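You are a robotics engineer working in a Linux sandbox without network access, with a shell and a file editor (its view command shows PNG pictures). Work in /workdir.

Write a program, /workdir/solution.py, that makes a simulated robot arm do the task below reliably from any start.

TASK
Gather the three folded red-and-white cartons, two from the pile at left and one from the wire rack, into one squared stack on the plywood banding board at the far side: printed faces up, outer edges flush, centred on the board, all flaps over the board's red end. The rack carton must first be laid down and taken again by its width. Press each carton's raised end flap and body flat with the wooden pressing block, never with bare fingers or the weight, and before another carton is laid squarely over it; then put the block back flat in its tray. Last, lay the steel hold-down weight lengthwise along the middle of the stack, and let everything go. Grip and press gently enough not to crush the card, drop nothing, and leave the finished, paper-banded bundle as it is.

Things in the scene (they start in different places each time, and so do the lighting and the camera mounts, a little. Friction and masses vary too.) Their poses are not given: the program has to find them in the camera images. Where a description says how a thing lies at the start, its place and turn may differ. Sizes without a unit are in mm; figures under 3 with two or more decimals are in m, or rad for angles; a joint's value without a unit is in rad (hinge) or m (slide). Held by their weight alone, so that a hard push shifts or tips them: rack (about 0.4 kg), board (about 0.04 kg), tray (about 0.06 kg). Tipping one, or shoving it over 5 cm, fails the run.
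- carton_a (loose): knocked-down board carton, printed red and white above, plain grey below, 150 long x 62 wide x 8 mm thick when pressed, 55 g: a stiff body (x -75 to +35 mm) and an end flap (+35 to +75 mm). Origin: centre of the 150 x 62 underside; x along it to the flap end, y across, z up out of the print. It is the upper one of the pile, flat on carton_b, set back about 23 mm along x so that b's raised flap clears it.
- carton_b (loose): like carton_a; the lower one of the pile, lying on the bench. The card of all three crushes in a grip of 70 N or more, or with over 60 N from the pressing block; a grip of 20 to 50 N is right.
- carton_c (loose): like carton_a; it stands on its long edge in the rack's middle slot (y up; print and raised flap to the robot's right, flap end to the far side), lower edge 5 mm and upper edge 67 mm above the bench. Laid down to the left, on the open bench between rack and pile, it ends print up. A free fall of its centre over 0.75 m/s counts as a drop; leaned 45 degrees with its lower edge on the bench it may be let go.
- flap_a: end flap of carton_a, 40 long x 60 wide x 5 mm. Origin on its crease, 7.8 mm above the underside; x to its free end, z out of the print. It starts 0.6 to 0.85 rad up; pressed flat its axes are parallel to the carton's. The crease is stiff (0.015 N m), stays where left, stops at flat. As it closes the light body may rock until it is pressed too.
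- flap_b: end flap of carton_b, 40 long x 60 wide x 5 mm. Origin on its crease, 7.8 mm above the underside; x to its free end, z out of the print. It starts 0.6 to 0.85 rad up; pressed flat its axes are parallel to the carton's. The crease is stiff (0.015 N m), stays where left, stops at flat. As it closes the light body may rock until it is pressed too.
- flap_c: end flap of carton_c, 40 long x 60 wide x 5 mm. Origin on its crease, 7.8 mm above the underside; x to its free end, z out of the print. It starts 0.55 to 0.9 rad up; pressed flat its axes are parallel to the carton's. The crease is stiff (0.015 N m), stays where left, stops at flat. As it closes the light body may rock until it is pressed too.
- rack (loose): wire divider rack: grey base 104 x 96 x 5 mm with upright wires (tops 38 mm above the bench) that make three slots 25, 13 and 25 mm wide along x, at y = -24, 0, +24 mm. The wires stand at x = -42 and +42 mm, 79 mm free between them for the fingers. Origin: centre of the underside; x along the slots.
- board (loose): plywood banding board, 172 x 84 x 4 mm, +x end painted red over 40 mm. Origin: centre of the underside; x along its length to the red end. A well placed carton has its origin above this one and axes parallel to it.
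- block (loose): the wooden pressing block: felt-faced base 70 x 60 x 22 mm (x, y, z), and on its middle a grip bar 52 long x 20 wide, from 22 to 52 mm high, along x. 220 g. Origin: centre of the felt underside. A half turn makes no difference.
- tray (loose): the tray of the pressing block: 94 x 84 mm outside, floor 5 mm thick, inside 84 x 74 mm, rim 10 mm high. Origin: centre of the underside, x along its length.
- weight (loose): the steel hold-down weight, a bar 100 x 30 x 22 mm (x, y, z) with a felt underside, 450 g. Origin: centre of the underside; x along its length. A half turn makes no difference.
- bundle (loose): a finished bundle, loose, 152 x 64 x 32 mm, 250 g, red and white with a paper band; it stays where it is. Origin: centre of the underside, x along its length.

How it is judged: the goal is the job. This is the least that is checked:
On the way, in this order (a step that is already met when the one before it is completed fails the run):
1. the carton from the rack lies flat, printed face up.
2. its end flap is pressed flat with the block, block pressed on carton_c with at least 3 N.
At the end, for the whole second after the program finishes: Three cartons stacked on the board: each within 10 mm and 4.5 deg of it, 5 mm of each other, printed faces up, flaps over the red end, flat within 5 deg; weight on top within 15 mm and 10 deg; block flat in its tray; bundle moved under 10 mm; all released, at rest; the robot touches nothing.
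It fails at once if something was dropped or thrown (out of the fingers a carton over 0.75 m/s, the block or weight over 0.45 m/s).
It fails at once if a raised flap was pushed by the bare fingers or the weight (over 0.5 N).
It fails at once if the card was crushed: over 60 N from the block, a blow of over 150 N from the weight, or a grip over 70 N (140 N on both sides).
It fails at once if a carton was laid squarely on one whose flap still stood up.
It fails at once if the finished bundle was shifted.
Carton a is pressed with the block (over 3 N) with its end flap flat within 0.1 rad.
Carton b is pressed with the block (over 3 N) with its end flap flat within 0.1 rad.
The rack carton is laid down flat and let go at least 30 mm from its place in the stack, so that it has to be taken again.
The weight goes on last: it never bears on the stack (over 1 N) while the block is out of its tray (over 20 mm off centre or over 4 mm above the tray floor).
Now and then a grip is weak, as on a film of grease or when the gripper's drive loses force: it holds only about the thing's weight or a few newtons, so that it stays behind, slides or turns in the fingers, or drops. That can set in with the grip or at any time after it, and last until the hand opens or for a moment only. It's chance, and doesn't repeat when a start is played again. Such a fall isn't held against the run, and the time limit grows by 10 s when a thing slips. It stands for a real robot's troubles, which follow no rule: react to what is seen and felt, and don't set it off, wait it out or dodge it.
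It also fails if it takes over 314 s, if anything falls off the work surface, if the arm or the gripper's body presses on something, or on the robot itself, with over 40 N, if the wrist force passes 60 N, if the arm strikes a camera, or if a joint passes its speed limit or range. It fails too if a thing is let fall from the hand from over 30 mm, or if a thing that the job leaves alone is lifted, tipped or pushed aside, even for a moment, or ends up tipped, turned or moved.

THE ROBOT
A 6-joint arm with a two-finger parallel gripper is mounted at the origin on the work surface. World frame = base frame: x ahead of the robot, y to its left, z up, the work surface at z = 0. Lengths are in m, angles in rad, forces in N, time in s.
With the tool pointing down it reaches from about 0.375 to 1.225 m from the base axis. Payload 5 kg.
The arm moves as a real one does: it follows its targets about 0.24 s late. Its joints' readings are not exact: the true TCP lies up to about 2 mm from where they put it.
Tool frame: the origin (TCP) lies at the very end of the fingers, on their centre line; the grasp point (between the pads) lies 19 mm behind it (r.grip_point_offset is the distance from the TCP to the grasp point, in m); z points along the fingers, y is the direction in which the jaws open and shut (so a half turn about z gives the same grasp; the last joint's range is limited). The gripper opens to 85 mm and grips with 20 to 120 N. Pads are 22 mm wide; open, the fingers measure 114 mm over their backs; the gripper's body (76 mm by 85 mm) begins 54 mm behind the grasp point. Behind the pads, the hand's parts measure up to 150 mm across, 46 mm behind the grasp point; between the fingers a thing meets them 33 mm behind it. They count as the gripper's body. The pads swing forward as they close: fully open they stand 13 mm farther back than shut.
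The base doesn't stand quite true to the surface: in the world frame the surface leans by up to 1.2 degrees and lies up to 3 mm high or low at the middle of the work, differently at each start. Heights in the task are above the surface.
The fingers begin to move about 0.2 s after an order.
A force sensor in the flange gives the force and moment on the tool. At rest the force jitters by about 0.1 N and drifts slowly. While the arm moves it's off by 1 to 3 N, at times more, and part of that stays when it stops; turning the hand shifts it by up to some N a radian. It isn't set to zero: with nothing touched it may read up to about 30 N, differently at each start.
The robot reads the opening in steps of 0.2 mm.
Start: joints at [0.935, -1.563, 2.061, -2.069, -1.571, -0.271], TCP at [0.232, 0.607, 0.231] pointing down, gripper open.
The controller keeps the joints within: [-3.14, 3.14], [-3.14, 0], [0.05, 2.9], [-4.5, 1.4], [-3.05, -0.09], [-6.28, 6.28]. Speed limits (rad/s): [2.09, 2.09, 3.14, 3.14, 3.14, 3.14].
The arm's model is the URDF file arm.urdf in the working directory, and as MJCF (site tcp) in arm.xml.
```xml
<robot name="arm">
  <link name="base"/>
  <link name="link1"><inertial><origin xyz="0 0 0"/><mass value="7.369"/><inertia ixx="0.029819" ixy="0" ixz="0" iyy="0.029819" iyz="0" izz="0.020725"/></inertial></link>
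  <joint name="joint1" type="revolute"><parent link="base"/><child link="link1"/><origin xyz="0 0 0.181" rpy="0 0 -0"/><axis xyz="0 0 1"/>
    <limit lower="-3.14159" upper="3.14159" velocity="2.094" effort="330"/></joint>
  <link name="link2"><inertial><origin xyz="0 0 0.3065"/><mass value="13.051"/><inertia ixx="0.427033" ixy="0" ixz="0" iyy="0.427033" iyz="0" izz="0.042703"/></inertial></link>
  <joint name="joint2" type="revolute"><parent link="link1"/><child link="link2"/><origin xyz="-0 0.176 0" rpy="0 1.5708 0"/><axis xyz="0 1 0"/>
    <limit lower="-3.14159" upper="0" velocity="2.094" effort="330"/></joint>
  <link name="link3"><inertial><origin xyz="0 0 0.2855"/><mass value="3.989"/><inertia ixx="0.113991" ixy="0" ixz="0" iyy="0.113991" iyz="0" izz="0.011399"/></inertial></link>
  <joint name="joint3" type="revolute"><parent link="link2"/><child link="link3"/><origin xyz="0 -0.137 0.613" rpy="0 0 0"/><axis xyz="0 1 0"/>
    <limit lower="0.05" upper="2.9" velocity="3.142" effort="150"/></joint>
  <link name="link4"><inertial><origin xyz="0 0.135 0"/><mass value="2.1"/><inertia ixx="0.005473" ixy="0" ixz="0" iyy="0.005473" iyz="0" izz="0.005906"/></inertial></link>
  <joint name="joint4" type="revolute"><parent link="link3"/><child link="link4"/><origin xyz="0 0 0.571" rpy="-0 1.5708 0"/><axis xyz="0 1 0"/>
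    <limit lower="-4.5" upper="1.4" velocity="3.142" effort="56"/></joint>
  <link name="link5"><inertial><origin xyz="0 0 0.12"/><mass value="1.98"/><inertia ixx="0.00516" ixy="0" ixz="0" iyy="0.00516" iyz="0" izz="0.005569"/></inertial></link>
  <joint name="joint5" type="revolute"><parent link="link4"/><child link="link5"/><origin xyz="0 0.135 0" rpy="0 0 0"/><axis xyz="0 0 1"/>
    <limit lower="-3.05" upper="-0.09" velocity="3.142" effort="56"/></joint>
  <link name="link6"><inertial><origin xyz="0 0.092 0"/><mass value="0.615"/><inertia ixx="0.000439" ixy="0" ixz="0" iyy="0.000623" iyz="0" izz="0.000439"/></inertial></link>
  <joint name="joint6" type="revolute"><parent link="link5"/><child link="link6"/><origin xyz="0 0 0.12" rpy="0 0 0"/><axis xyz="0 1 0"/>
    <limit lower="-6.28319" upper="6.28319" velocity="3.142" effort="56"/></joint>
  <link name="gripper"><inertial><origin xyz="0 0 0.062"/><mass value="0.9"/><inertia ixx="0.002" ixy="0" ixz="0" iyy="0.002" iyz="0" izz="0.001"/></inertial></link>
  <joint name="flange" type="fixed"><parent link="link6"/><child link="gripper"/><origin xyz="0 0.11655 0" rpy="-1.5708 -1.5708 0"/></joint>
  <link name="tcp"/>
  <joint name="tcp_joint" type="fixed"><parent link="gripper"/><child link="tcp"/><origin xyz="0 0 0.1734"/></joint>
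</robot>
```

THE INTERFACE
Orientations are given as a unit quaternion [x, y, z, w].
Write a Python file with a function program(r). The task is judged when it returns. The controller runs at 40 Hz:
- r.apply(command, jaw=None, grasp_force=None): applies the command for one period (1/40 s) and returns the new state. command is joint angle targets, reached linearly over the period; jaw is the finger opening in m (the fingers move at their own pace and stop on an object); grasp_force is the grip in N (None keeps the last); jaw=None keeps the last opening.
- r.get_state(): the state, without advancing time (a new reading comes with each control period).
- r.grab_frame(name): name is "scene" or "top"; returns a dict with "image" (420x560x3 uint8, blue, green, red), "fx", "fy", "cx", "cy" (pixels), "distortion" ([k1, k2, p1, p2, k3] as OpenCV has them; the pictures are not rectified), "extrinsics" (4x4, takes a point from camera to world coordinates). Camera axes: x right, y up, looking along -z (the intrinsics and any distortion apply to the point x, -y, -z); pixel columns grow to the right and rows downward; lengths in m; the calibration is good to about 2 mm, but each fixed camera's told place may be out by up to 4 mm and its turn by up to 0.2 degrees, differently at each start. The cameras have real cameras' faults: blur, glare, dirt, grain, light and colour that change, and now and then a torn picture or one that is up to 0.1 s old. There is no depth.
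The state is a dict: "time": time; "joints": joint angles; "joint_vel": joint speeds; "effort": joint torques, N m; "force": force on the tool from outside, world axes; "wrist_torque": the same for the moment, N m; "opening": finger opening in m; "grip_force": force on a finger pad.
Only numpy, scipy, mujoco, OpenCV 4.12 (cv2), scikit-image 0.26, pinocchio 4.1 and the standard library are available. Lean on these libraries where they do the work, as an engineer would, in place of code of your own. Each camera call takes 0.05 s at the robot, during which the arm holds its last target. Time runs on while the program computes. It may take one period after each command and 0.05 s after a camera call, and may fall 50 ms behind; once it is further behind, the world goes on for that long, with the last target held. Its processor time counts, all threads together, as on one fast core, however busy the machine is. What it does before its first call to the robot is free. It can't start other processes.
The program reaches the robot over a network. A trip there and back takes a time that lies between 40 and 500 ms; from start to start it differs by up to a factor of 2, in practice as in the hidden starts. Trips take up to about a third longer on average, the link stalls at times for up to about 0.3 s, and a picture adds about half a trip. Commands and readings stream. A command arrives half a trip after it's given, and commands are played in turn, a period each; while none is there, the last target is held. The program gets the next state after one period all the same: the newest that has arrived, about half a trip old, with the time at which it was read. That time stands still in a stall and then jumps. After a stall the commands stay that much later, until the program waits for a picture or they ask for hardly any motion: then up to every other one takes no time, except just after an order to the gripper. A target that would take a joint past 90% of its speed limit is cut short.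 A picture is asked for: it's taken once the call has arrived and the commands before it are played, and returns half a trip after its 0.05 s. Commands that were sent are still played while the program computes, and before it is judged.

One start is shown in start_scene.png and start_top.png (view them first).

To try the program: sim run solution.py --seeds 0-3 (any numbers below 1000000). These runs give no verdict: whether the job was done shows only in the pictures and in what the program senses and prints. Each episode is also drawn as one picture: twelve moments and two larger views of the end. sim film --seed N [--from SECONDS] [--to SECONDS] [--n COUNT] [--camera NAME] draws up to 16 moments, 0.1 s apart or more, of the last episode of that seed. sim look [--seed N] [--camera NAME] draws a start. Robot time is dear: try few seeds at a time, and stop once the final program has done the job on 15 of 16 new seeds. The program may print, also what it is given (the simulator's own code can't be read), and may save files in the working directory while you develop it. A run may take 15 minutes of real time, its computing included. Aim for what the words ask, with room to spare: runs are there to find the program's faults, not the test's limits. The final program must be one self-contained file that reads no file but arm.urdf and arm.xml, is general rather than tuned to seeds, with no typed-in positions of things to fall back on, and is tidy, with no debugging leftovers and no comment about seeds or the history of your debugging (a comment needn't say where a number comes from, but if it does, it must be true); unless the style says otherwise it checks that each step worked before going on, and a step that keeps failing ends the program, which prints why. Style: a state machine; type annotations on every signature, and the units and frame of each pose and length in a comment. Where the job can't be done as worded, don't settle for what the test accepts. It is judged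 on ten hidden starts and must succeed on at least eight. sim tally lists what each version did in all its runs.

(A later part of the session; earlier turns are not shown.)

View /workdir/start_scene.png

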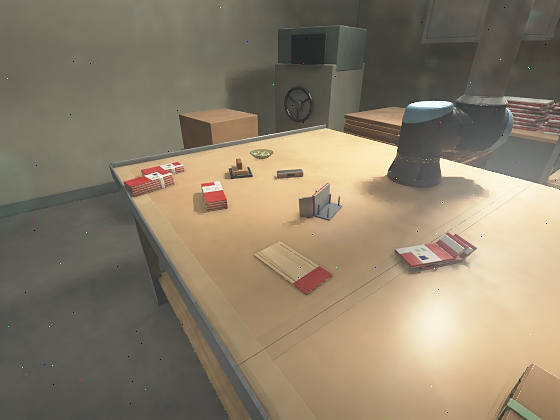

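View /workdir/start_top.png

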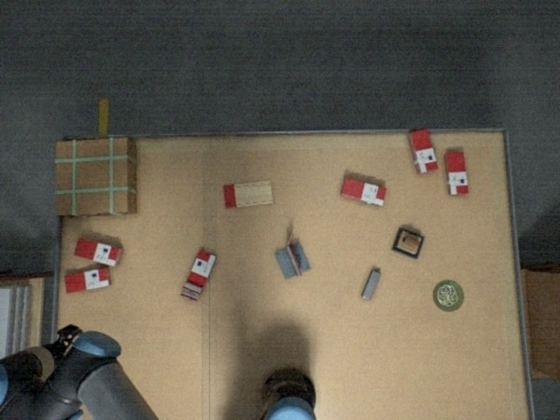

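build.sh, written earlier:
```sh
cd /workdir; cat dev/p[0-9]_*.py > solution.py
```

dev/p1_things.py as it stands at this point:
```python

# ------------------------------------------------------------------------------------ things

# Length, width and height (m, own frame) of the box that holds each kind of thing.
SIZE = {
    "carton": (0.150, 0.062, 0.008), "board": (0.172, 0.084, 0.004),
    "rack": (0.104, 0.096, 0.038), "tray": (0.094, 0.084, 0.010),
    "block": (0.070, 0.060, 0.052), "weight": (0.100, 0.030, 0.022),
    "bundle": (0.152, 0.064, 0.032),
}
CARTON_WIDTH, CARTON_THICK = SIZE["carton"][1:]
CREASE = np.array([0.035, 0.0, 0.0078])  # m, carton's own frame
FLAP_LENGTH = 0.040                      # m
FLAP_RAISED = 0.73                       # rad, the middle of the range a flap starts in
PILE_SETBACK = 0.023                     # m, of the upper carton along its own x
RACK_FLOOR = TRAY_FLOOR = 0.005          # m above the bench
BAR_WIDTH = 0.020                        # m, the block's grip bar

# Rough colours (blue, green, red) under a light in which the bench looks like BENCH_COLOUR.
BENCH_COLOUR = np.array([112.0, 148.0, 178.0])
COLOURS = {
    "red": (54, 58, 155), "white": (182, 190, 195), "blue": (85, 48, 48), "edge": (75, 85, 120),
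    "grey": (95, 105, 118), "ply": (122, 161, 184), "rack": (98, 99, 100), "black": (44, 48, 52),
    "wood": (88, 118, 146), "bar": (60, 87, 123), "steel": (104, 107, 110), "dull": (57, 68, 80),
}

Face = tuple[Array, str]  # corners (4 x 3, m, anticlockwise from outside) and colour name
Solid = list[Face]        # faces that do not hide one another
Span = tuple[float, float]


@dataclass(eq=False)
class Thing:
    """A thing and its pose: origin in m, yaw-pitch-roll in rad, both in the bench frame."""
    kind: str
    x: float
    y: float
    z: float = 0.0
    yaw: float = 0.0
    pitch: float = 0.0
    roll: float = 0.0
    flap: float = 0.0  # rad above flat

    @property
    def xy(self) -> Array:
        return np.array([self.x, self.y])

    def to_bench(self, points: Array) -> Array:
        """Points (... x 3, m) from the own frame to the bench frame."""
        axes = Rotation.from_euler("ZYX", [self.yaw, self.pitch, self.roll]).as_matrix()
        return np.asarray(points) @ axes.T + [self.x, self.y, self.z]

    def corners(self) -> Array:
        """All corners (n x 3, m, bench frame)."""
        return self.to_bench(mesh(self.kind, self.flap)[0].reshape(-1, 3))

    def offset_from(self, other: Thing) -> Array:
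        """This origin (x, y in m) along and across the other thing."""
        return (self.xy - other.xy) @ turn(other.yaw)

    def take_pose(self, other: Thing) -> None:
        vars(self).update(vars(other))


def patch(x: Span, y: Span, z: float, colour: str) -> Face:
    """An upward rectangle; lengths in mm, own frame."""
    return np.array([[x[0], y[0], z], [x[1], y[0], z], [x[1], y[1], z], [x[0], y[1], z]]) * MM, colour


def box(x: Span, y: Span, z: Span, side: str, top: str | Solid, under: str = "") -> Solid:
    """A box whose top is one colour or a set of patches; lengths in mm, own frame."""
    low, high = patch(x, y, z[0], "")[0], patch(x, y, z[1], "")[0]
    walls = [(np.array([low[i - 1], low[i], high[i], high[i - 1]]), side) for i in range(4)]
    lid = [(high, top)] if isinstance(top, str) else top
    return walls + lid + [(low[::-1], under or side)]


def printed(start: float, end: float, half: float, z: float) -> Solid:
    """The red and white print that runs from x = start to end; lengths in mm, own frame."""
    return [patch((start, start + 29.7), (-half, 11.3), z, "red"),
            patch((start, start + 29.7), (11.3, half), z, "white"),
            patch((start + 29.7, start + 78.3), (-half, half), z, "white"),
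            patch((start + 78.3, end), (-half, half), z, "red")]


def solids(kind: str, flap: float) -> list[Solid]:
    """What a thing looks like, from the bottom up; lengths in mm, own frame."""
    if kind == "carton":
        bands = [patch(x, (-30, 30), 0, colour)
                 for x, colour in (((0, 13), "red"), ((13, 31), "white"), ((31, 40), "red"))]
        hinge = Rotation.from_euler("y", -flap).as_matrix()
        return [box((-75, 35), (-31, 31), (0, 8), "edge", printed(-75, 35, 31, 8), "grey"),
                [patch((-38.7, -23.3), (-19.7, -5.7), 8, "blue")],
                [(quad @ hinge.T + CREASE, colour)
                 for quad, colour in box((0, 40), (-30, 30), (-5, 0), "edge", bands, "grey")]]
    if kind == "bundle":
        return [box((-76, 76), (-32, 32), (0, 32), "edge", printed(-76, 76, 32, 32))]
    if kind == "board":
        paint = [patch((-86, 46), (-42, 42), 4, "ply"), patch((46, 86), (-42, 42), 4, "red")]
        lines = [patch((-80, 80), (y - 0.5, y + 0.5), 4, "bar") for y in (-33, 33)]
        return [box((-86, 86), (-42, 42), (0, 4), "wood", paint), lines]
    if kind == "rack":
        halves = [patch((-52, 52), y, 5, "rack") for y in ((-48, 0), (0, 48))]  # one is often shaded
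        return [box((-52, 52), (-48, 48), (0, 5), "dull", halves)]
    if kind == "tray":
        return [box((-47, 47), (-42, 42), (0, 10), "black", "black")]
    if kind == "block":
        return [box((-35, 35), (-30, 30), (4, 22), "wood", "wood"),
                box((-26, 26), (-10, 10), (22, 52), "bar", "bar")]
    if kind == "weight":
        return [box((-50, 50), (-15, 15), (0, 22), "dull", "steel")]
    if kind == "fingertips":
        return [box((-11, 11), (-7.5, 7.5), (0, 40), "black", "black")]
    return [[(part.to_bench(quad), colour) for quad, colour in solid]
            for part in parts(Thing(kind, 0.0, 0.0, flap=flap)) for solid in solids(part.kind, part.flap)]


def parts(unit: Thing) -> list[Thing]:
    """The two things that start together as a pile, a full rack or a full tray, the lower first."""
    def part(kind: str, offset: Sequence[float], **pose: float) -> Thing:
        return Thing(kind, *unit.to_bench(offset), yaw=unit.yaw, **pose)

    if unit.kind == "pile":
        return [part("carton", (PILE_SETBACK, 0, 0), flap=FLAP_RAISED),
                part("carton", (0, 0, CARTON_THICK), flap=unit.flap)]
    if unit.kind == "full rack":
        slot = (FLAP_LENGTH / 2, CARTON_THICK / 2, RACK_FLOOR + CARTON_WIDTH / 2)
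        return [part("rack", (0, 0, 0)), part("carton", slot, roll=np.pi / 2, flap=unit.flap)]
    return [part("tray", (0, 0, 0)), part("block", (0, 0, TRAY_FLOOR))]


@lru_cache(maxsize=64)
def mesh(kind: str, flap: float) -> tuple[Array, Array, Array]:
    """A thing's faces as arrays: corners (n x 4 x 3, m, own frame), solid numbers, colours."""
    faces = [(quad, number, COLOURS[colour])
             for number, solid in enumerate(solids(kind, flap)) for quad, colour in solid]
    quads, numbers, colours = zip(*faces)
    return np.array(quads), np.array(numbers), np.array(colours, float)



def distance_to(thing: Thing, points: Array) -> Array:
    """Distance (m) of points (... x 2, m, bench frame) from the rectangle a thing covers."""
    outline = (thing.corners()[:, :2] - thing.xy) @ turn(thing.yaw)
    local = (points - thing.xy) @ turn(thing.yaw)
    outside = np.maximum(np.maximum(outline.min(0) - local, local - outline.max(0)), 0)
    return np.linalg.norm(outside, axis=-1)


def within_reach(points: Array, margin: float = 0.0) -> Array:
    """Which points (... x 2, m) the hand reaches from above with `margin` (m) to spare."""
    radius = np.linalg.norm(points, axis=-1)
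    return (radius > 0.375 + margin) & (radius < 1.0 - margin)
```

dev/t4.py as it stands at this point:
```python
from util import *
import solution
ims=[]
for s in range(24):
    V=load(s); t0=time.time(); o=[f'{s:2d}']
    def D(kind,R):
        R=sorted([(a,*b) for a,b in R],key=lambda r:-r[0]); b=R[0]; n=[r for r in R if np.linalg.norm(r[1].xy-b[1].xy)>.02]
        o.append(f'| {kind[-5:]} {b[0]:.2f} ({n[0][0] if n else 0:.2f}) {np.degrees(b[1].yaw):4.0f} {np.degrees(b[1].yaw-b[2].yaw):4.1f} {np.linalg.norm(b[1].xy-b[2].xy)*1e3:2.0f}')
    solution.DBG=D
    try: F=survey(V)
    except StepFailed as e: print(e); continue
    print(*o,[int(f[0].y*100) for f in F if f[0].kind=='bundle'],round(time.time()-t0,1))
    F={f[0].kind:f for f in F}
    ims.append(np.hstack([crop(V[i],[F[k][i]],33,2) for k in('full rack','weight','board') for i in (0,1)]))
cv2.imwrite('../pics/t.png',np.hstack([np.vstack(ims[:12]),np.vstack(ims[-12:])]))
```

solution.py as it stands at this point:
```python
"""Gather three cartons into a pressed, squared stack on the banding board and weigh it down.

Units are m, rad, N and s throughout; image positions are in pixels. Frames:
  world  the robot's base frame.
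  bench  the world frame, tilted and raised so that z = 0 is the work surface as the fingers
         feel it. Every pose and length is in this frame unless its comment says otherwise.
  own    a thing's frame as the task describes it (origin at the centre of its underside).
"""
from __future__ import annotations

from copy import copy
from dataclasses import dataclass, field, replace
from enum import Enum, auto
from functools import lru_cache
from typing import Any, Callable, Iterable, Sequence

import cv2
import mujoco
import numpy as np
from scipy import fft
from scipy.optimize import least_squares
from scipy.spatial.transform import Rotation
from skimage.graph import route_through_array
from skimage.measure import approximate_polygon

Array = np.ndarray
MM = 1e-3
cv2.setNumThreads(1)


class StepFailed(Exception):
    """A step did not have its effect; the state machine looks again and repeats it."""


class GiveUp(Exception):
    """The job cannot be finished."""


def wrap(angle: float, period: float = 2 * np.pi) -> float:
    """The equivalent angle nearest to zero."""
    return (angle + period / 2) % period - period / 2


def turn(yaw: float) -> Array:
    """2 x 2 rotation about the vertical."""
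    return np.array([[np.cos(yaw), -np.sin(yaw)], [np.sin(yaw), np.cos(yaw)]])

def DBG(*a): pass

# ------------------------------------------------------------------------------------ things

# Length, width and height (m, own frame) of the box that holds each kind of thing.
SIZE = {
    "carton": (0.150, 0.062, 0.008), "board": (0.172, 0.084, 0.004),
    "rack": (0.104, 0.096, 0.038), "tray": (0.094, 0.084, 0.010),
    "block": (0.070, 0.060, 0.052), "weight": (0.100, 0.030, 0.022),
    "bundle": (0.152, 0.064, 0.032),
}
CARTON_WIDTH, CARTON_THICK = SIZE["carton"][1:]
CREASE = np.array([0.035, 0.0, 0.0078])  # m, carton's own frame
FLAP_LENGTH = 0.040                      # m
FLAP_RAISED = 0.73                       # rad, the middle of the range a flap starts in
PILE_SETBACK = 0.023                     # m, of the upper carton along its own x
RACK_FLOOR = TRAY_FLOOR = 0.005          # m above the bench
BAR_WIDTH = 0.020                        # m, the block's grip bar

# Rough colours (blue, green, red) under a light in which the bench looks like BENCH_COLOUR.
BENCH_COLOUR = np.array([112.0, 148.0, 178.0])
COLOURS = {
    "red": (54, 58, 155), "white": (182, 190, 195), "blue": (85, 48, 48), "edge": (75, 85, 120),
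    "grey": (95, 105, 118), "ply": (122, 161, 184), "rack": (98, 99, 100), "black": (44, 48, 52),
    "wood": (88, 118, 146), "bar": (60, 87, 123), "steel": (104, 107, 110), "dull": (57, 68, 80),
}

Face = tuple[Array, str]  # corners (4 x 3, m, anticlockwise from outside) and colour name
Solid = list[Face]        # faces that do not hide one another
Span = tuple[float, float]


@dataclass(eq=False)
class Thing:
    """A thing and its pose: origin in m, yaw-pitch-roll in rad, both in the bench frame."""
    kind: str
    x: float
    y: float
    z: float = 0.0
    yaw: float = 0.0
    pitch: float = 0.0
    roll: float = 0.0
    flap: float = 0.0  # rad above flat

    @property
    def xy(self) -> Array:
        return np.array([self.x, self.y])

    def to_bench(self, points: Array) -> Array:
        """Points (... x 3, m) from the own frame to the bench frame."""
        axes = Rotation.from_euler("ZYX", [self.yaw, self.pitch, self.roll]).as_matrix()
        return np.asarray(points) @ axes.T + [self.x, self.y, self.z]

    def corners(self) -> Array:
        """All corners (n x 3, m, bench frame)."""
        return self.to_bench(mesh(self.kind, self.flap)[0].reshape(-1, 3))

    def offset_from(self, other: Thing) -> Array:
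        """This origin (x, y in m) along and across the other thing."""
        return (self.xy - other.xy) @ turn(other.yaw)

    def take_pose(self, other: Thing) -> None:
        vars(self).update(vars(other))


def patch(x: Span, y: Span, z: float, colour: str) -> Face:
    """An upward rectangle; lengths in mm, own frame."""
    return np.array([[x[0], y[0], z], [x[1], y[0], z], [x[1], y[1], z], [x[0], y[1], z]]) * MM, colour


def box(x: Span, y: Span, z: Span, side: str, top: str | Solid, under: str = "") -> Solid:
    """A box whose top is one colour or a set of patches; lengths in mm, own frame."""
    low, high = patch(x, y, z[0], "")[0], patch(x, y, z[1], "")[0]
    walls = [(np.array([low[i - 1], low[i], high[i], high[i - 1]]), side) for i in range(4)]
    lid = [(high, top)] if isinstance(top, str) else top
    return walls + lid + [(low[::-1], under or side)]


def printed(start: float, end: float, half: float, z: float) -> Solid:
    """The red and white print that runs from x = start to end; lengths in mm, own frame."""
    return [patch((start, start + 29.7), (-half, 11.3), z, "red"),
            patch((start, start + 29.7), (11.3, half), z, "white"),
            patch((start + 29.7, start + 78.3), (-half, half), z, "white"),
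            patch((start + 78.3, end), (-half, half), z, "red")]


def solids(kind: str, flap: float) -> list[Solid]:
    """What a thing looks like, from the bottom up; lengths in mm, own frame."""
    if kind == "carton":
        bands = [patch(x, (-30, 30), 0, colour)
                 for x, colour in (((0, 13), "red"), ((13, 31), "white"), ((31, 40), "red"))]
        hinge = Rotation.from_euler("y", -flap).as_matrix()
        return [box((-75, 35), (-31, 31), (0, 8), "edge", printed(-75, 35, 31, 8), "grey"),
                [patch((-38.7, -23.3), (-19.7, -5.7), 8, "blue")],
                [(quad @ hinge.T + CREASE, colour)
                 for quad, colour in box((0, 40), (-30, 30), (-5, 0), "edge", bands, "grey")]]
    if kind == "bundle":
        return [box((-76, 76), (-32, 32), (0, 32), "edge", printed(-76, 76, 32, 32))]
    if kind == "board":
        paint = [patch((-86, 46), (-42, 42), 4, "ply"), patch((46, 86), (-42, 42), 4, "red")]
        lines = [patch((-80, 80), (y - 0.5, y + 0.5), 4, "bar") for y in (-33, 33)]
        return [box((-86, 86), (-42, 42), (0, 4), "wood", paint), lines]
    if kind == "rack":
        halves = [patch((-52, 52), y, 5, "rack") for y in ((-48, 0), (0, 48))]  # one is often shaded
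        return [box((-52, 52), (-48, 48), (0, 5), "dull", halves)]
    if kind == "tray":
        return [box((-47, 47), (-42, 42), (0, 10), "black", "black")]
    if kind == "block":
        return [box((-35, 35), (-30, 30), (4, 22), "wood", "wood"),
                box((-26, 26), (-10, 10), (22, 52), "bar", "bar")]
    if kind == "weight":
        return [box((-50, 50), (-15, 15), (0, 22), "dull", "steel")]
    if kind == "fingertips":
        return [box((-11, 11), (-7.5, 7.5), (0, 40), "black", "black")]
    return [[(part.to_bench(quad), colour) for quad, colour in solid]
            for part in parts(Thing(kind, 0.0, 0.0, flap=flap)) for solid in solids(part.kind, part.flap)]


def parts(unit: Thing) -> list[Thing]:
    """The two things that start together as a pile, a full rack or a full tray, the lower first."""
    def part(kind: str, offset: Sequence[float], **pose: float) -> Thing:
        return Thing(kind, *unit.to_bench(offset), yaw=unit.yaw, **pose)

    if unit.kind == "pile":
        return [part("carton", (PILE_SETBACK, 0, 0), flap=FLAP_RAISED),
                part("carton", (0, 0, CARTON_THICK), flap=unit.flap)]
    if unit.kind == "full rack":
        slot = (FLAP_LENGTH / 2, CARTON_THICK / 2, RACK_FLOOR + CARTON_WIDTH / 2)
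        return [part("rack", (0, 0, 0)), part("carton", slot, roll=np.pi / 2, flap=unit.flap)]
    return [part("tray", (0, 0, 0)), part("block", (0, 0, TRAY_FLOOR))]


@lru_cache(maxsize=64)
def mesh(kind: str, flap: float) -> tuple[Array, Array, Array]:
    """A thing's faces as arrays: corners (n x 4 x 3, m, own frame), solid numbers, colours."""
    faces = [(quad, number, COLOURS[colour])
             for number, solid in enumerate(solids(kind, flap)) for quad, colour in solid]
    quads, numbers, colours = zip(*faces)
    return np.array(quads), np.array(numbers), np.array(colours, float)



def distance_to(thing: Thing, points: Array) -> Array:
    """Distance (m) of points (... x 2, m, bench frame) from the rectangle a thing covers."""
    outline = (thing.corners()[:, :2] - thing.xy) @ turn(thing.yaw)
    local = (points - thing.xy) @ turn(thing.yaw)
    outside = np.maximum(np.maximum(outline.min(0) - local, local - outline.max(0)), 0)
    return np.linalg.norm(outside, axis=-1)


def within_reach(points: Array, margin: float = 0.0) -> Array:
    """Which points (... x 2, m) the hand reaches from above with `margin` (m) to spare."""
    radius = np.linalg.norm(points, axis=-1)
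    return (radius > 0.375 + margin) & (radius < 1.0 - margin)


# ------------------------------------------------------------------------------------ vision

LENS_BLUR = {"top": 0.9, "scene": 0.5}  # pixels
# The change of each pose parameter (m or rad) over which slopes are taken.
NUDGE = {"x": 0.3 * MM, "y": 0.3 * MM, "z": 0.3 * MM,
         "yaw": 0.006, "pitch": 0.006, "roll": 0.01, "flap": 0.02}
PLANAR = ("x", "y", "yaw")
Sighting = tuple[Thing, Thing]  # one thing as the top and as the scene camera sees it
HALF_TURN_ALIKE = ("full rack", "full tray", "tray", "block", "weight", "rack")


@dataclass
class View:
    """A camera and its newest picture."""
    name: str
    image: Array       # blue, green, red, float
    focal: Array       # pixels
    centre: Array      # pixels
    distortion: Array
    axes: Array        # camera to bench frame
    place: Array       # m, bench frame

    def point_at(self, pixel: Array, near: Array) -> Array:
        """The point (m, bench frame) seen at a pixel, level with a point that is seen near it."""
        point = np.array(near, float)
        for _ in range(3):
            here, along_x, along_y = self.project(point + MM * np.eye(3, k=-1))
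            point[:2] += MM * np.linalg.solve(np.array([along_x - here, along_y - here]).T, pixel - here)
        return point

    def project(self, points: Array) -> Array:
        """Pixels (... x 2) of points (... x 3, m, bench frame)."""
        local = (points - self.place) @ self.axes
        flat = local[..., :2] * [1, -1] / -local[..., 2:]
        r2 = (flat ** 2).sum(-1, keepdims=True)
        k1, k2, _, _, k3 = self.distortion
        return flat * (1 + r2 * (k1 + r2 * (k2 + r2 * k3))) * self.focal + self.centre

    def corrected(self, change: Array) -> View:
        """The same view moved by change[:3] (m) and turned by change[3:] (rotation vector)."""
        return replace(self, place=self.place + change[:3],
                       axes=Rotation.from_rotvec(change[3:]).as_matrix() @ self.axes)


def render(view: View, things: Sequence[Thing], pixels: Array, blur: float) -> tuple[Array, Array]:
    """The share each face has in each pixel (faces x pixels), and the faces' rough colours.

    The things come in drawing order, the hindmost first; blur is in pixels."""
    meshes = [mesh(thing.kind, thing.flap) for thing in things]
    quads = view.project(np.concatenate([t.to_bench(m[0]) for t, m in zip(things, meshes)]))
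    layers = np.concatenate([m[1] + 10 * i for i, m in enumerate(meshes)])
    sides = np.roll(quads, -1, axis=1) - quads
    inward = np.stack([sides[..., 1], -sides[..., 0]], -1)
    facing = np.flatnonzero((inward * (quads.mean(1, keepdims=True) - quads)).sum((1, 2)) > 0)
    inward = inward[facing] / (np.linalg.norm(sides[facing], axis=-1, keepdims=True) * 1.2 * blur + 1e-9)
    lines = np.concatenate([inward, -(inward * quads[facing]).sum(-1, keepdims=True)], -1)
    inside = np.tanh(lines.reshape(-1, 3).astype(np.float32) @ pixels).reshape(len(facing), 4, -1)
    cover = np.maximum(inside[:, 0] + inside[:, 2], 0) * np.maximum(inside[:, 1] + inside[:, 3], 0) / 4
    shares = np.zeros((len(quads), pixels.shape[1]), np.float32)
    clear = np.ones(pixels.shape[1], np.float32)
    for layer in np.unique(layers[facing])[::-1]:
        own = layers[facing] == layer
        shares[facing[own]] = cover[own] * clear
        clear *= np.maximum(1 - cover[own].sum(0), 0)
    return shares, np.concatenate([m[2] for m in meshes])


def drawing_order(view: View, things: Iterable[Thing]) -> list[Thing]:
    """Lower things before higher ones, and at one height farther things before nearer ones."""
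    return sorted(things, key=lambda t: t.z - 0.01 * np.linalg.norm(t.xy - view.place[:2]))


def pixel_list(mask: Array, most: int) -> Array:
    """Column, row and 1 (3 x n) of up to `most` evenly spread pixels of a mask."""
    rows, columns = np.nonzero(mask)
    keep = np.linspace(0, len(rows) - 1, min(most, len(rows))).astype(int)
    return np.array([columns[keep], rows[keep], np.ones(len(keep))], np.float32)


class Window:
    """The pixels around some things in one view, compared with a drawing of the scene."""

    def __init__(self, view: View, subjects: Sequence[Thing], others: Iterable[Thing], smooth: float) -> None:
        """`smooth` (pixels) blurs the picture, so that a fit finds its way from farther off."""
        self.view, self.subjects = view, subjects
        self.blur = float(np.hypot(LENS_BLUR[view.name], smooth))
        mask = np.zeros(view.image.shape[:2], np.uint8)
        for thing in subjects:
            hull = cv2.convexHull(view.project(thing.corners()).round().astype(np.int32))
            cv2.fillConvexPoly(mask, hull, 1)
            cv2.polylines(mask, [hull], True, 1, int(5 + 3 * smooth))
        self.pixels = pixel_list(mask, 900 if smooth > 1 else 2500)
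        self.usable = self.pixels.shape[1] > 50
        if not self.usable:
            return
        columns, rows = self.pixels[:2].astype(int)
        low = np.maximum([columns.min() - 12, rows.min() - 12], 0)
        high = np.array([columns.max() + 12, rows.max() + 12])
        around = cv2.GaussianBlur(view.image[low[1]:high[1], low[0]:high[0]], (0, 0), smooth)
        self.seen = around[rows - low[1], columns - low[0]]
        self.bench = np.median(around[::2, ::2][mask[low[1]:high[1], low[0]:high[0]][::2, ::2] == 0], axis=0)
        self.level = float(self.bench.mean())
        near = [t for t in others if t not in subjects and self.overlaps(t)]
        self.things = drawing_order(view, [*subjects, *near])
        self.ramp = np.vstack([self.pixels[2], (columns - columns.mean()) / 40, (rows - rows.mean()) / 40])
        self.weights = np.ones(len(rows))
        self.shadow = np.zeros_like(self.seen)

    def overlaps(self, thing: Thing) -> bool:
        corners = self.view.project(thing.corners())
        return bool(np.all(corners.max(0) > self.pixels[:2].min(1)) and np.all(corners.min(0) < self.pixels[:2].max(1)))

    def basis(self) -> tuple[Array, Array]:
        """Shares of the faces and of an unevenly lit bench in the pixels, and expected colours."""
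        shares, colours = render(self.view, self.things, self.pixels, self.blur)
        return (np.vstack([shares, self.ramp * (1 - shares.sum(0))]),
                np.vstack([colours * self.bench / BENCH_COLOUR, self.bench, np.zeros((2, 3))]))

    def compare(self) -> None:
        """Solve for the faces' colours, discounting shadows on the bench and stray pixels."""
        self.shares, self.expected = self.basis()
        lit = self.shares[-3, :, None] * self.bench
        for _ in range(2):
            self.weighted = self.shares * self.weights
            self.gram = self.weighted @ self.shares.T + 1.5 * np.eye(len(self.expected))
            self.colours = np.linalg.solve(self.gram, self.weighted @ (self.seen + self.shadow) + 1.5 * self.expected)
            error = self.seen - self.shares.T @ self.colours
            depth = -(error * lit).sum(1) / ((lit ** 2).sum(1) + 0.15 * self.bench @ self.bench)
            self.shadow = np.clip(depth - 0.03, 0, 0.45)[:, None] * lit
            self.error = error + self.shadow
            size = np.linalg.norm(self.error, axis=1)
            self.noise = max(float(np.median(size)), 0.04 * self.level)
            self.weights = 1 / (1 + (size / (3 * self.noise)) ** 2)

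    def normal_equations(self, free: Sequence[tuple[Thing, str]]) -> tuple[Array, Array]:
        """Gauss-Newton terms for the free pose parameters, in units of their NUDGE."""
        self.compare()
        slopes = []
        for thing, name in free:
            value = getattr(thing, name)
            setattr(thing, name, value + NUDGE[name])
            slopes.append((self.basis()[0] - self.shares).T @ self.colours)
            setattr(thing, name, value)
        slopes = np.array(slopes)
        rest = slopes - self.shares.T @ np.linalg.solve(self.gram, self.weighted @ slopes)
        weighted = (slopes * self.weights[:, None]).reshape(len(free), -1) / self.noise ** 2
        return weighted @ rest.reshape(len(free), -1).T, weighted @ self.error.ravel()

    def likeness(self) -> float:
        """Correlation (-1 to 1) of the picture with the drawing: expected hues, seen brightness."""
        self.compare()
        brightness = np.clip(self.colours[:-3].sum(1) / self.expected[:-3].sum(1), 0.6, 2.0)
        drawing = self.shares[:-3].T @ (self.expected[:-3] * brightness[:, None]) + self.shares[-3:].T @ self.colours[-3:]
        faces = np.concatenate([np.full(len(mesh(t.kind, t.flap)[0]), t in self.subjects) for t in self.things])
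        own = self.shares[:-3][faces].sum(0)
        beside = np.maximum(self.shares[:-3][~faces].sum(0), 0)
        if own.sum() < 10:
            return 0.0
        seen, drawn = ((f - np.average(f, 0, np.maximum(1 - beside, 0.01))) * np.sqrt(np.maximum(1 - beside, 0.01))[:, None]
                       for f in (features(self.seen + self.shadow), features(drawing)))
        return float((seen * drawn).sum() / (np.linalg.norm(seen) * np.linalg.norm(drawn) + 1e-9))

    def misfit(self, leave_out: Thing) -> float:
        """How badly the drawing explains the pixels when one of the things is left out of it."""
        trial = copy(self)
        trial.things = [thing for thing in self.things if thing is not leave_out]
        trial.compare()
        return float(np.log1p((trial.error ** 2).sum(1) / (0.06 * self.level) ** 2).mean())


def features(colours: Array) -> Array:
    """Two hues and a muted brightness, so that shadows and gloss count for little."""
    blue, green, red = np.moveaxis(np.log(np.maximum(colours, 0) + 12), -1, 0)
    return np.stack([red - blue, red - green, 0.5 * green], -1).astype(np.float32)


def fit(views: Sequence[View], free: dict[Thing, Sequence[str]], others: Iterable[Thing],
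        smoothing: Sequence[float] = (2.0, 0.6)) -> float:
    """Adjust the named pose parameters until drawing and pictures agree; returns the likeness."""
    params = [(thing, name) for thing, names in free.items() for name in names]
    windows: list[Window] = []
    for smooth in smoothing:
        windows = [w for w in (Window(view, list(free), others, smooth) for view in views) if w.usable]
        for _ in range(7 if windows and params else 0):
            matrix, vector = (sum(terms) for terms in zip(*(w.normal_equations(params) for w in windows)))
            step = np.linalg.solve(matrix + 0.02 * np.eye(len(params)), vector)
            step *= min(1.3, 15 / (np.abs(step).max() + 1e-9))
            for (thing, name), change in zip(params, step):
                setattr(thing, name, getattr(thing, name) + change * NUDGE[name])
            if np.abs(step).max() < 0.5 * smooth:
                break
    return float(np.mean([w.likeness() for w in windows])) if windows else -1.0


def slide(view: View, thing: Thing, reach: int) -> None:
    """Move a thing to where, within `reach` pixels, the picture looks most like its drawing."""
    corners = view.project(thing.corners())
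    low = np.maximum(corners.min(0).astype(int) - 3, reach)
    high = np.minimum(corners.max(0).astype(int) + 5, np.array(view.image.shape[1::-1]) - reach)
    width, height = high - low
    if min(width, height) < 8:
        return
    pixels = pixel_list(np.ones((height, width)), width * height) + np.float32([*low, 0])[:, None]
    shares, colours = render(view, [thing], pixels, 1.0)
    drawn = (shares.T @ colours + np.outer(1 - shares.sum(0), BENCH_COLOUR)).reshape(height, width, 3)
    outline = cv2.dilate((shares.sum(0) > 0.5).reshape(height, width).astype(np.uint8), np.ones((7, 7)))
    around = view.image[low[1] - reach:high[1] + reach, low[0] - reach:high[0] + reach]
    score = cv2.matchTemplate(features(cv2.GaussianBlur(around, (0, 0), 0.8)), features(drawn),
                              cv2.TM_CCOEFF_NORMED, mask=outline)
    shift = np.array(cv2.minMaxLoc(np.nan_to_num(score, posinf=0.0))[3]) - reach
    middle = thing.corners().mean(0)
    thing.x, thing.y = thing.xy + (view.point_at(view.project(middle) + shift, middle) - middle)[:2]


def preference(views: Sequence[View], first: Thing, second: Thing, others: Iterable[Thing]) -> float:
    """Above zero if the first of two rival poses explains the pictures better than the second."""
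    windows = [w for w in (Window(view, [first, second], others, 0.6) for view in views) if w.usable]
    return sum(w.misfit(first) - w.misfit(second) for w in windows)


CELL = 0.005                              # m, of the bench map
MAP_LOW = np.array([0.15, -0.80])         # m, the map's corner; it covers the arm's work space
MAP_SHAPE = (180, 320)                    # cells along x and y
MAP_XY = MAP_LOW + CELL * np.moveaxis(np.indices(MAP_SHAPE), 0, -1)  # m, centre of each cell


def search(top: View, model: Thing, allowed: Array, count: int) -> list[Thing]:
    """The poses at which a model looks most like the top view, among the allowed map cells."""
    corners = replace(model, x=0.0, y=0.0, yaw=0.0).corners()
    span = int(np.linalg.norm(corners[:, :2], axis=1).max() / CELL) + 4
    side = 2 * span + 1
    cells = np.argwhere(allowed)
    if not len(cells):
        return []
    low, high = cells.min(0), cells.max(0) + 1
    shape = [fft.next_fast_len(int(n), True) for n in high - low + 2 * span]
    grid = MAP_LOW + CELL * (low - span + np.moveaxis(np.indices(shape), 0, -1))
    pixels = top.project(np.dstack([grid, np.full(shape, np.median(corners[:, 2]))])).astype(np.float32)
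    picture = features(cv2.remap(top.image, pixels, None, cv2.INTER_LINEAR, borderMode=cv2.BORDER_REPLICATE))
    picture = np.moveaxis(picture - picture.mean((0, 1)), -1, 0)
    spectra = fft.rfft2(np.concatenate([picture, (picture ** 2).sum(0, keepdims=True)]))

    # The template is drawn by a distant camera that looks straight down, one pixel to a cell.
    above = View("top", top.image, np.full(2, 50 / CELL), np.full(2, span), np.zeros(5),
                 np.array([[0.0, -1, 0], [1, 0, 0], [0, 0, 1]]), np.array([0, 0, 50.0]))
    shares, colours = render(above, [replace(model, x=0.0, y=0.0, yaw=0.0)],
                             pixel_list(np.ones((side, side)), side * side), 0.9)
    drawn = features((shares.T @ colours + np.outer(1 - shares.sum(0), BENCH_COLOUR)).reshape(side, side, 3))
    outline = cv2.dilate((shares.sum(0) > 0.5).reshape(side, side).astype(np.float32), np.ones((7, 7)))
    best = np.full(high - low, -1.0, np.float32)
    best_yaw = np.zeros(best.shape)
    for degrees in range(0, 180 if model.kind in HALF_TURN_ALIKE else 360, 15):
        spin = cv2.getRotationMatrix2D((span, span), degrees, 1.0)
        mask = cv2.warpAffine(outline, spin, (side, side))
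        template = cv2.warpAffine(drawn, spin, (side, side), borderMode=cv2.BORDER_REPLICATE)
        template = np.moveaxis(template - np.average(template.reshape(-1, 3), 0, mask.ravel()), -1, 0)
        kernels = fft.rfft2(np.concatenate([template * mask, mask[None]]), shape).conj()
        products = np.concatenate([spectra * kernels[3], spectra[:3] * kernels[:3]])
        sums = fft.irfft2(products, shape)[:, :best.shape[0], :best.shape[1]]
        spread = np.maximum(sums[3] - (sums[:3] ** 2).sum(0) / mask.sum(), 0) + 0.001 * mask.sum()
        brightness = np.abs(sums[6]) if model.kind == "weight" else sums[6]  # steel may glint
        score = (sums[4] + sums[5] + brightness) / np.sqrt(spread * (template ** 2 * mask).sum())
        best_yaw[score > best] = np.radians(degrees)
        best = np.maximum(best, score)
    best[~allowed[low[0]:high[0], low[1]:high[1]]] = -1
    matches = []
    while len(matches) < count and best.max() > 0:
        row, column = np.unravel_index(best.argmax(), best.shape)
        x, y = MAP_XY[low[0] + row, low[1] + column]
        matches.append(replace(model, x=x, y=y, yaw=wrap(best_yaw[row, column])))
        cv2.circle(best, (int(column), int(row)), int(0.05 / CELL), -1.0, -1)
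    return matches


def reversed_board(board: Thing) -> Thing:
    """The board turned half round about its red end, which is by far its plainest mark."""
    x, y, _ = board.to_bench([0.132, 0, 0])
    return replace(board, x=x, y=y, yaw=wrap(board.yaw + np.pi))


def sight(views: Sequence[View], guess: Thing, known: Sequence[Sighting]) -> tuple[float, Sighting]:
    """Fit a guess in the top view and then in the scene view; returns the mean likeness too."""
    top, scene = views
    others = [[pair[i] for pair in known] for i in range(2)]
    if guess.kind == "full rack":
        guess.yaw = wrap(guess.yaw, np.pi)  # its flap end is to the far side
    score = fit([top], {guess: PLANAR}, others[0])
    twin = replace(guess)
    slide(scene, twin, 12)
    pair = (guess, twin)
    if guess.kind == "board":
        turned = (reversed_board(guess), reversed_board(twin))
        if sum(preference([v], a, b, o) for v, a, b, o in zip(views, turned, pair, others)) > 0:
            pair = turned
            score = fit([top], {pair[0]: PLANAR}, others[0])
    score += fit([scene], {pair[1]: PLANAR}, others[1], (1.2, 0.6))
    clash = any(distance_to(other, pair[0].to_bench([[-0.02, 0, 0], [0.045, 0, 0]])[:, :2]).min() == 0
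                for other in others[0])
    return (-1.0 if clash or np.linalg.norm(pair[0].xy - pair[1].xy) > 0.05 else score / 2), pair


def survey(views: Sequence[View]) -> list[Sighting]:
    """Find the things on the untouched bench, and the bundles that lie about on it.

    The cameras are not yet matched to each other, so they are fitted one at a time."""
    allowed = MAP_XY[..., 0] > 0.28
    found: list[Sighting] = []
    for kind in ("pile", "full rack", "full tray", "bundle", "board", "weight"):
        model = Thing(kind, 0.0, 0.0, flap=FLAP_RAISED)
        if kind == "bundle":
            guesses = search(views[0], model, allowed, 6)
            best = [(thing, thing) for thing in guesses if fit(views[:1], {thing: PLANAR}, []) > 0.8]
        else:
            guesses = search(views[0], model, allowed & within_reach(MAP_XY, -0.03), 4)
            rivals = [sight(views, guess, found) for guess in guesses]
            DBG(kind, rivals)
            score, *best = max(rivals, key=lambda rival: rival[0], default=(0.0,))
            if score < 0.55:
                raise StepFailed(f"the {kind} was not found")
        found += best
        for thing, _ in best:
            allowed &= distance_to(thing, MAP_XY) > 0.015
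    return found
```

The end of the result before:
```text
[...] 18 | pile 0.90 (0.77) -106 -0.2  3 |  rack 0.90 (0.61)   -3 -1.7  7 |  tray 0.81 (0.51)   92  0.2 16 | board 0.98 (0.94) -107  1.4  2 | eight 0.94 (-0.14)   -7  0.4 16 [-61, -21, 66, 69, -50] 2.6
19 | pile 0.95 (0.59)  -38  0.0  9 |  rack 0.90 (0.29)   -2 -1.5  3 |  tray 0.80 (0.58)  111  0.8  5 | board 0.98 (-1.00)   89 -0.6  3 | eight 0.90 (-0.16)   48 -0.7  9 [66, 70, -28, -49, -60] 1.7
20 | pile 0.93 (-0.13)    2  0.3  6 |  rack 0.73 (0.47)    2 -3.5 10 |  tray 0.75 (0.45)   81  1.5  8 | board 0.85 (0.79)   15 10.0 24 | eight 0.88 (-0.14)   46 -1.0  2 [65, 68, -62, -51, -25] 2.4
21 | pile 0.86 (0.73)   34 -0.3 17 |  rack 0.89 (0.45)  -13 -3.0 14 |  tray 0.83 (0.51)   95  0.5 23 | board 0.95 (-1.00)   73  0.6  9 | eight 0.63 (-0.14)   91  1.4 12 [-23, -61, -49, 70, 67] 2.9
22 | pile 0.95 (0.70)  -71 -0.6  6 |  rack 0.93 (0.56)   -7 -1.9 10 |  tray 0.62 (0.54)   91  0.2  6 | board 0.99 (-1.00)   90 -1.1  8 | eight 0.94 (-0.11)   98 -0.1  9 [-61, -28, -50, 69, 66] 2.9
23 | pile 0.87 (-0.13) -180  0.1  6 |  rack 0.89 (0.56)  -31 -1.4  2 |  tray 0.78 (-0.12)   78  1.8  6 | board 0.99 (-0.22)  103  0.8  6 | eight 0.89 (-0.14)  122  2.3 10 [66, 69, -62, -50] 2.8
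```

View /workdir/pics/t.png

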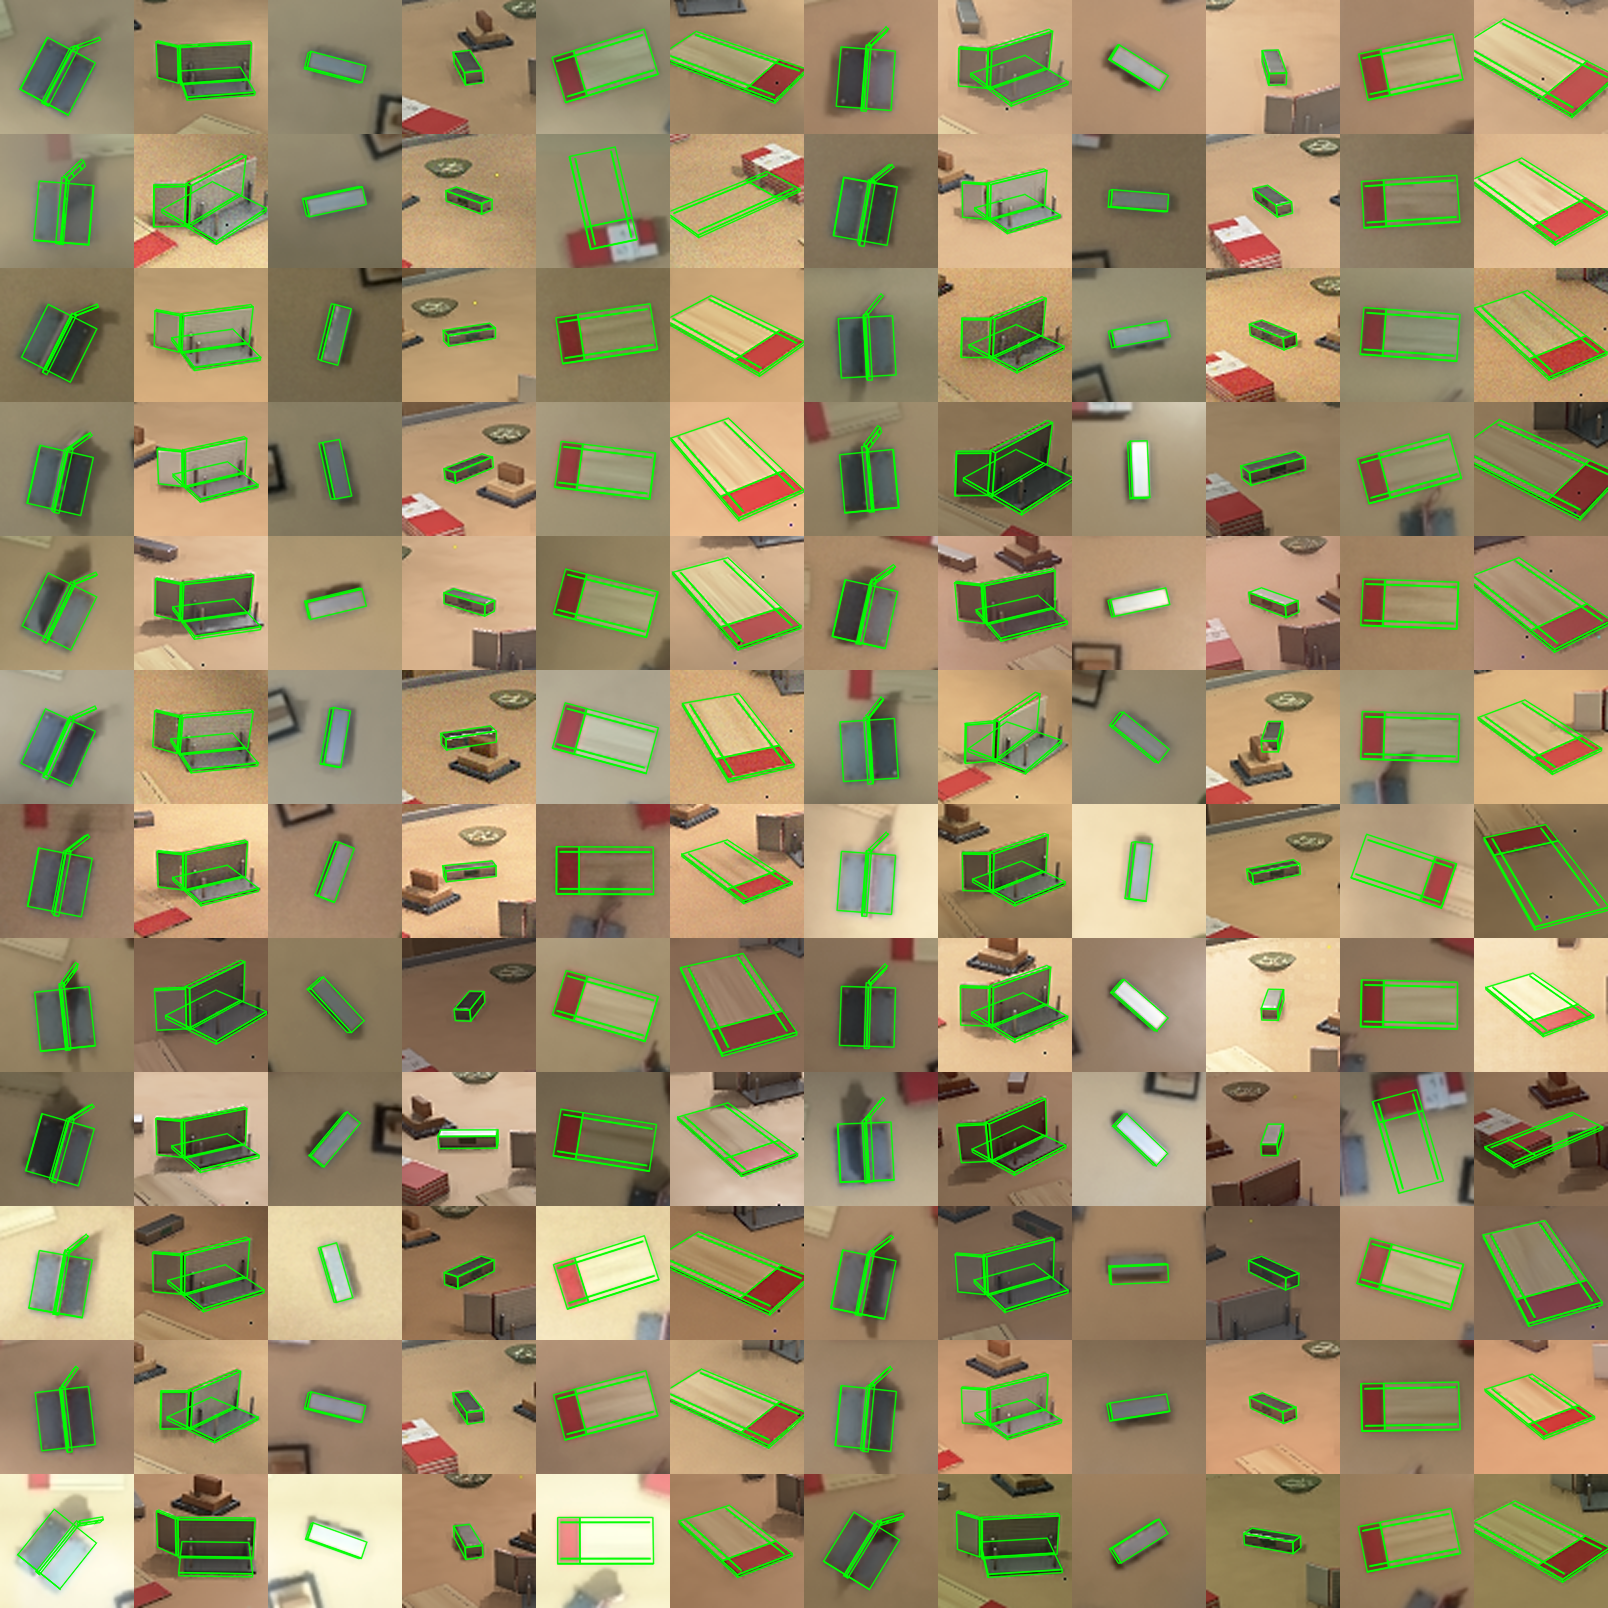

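```bash
cd /workdir/dev; python - <<'E'
s=open('p2_vision.py').read()
i=s.index('def reversed_board'); j=s.index('def survey')
s=s[:i]+'''def board_from(red_end: Thing, half_turns: int) -> Thing:
    """One of the two boards that a patch of red paint can belong to."""
    yaw = wrap(red_end.yaw + half_turns * np.pi)
    return Thing("board", *(red_end.xy - turn(yaw) @ [0.066, 0]), yaw=yaw)


def grain(view: View, board: Thing) -> float:
    """How strongly lines and edges run along the unpainted part of a supposed board."""
    along, across = np.meshgrid(np.arange(-60, 36, 2) * MM, np.arange(-54, 55, 1) * MM)
    pixels = view.project(board.to_bench(np.dstack([along, across, np.full(along.shape, 0.004)])))
    strip = np.log(cv2.remap(view.image, pixels.astype(np.float32), None, cv2.INTER_LINEAR) + 12)
    profile = np.median(strip[:-10] - 2 * strip[5:-5] + strip[10:], axis=1)
    return float(np.log(np.abs(profile).mean() + 1e-3))


def sight(views: Sequence[View], guess: Thing, known: Sequence[Sighting]) -> tuple[float, Sighting]:
    """Fit a guess in each view by itself; returns the mean likeness and the two poses."""
    if guess.kind == "full rack":
        guess.yaw = wrap(guess.yaw, np.pi)  # its flap end is to the far side
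    poses, scores = [], []
    for i, (view, reach) in enumerate(zip(views, (4, 12))):
        guess = replace(guess)
        if i or guess.kind == "board":
            slide(view, guess, reach)
        scores.append(fit([view], {guess: PLANAR}, [pair[i] for pair in known], (1.5, 0.6)))
        poses.append(guess)
    agree = np.linalg.norm(poses[0].xy - poses[1].xy) < 0.05
    return float(np.mean(scores)) if agree else -1.0, (poses[0], poses[1])


def sight_board(views: Sequence[View], red_end: Thing, known: Sequence[Sighting]) -> tuple[float, Sighting]:
    """Like `sight`, for a board of which only the red end is known."""
    both_ways = [sight(views, board_from(red_end, half_turns), known) for half_turns in (0, 1)]
    return max(both_ways, key=lambda way: 3 * way[0] + sum(map(grain, views, way[1])))


'''+s[j:]
i=s.index('    for kind in ("pile", "full rack"'); j=s.index('            DBG(kind')
s=s[:i]+'''    for kind in ("pile", "full rack", "full tray", "bundle", "red end", "weight"):
        model = Thing(kind, 0.0, 0.0, flap=FLAP_RAISED)
        near = allowed & within_reach(MAP_XY, -0.03)
        if kind == "bundle":
            guesses = search(views[0], model, allowed, 6)
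            best = [(thing, thing) for thing in guesses if fit(views[:1], {thing: PLANAR}, []) > 0.8]
        else:
            if kind == "red end":
                rivals = [sight_board(views, guess, found) for view in views for guess in search(view, model, near, 1)]
            else:
                rivals = [sight(views, guess, found) for guess in search(views[0], model, near, 4)]
'''+s[j:]
s=s.replace('"weight", "rack")','"weight", "rack", "red end")').replace("def search(top: View","def search(view: View").replace("most like the top view","most like the picture").replace("top.project(np.dstack","view.project(np.dstack").replace("cv2.remap(top.image","cv2.remap(view.image").replace('View("top", top.image','View("top", view.image')
open('p2_vision.py','w').write(s)
s=open('p1_things.py').read().replace('''    if kind == "rack":''','''    if kind == "red end":
        return [[patch((-20, 20), (-42, 42), 4, "red")]]
    if kind == "rack":'''); open('p1_things.py','w').write(s)
E
sh build.sh; cd /workdir/dev; cat >> t4.py <<'E'
E
sed -i "s/    F={f\[0\].kind:f for f in F}/    F={f[0].kind:f for f in F}; B=F['board']; print('      grain',[round(grain(v,b)-grain(v,Thing('board',*b.to_bench([.132,0,0]),yaw=b.yaw+np.pi)),2) for v,b in zip(V,B)])/" t4.py; python t4.py | sed 's/.*| *d end/ /' | paste - -
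```

```text
  0.99 (0.00)  106 -1.0  8 | eight 0.96 (-0.11)   74  0.4 11 [-60, -18, 67, 70, -49] 2.3	      grain [2.65, 3.88]
  0.91 (0.00)   94 -2.1 13 | eight 0.96 (0.48)  101  0.3  8 [-61, -22, -50, 67, 70] 3.2	      grain [2.99, 2.94]
  0.99 (0.00)  100 -0.6  6 | eight 0.90 (-0.29)  165  1.0 28 [-23, -61, -50, 66, 70] 3.1	      grain [2.48, 4.37]
  0.99 (0.00)   84  0.4  4 | eight 0.93 (-0.11)   12 -0.7 20 [-61, -26, 66, 69, -50] 2.9	      grain [2.89, 4.06]
  0.99 (0.00)   77 -0.8  3 | eight 0.94 (-0.13)  104  3.0 12 [-23, 66, -61, -50, 69] 3.1	      grain [2.99, 3.62]
  0.99 (0.00)   74 -1.6  3 | eight 0.87 (-0.13)  167 -4.2 18 [-60, -19, -49, 67, 70] 2.3	      grain [3.38, 2.73]
  0.99 (0.00)   90 -0.4  2 | eight 0.94 (-0.13)  159 -1.3  4 [-25, 66, -61, -50, 69] 1.8	      grain [1.67, 2.69]
  0.99 (0.00)   75  0.4  5 | eight 0.95 (-0.12)   43 -1.0 19 [-20, -61, 66, 69, -50] 1.8	      grain [3.08, 3.79]
  0.88 (0.51)   82  0.2  3 | eight 0.93 (0.33)  141  1.4  5 [66, -19, -61, 69, -50] 1.9	      grain [2.71, 3.04]
  0.99 (0.00)  106 -0.5  5 | eight 0.94 (-0.13)   14 -2.2  5 [-61, -21, -50, 66, 69] 2.1	      grain [2.53, 3.96]
  0.99 (0.00)  106 -0.8  1 | eight 0.96 (-0.11)   77 -0.1 10 [-24, -61, -50, 66, 70] 2.3	      grain [2.92, 3.62]
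  0.98 (0.00)   90  0.9  6 | eight 0.91 (-0.16)   70 -0.6 17 [-21, 65, -61, 69, -50] 2.3	      grain [2.65, 3.94]
  0.99 (0.00)  103  0.4  1 | eight 0.96 (-0.17)   58 -1.6  8 [66, 69, -24, -50] 2.6	      grain [3.06, 4.01]
  0.99 (0.00)   93  1.1  8 | eight 0.96 (-0.16)   85 -0.6  3 [-61, -50, -21, 70, 66] 2.1	      grain [2.16, 3.86]
  0.99 (0.00)   87 -0.0  4 | eight 0.93 (-0.18)  102  2.0  4 [66, 69, -61, -50, -23] 1.9	      grain [2.44, 2.09]
  0.99 (0.00)  106 -0.5  2 | eight 0.94 (-0.15)    2  0.5 23 [67, 70, -60, -21] 1.8	      grain [2.89, 4.06]
  0.98 (0.00)   87  0.2 10 | eight 0.89 (-0.16)  101  1.4 13 [65, -21, 69, -50, -62] 2.0	      grain [2.24, 3.82]
  0.99 (0.00)   89  0.1  8 | eight 0.96 (-0.19)   52  0.0 26 [-23, -60, -49, 70, 67] 2.0	      grain [2.77, 3.9]
  0.98 (0.00)   75  2.1  4 | eight 0.94 (-0.14)   -7  0.5 16 [-61, -21, 66, 69, -50] 2.3	      grain [2.91, 3.46]
  0.98 (0.00)   89 -0.6  3 | eight 0.90 (-0.16)   48 -0.7  9 [66, 70, -28, -49, -60] 2.5	      grain [2.64, 2.76]
  0.64 (0.33)   76 -1.2  1 | eight 0.88 (-0.14)   46 -1.0  2 [65, 68, -62, -51, -25] 2.9	      grain [2.93, 3.49]
  0.95 (0.00)   73  0.6  9 | eight 0.94 (-0.14)   91  1.1 22 [-23, -61, -49, 70, 67] 2.3	      grain [3.33, 4.02]
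  0.99 (0.00)   90 -1.1  8 | eight 0.94 (-0.13)   98 -0.1  9 [-61, -28, -50, 69, 66] 1.4	      grain [3.17, 3.5]
  0.99 (0.00)  103  0.8  6 | eight 0.89 (-0.15)  122  2.3 10 [66, 69, -62, -50] 1.5	      grain [3.39, 3.77]
```

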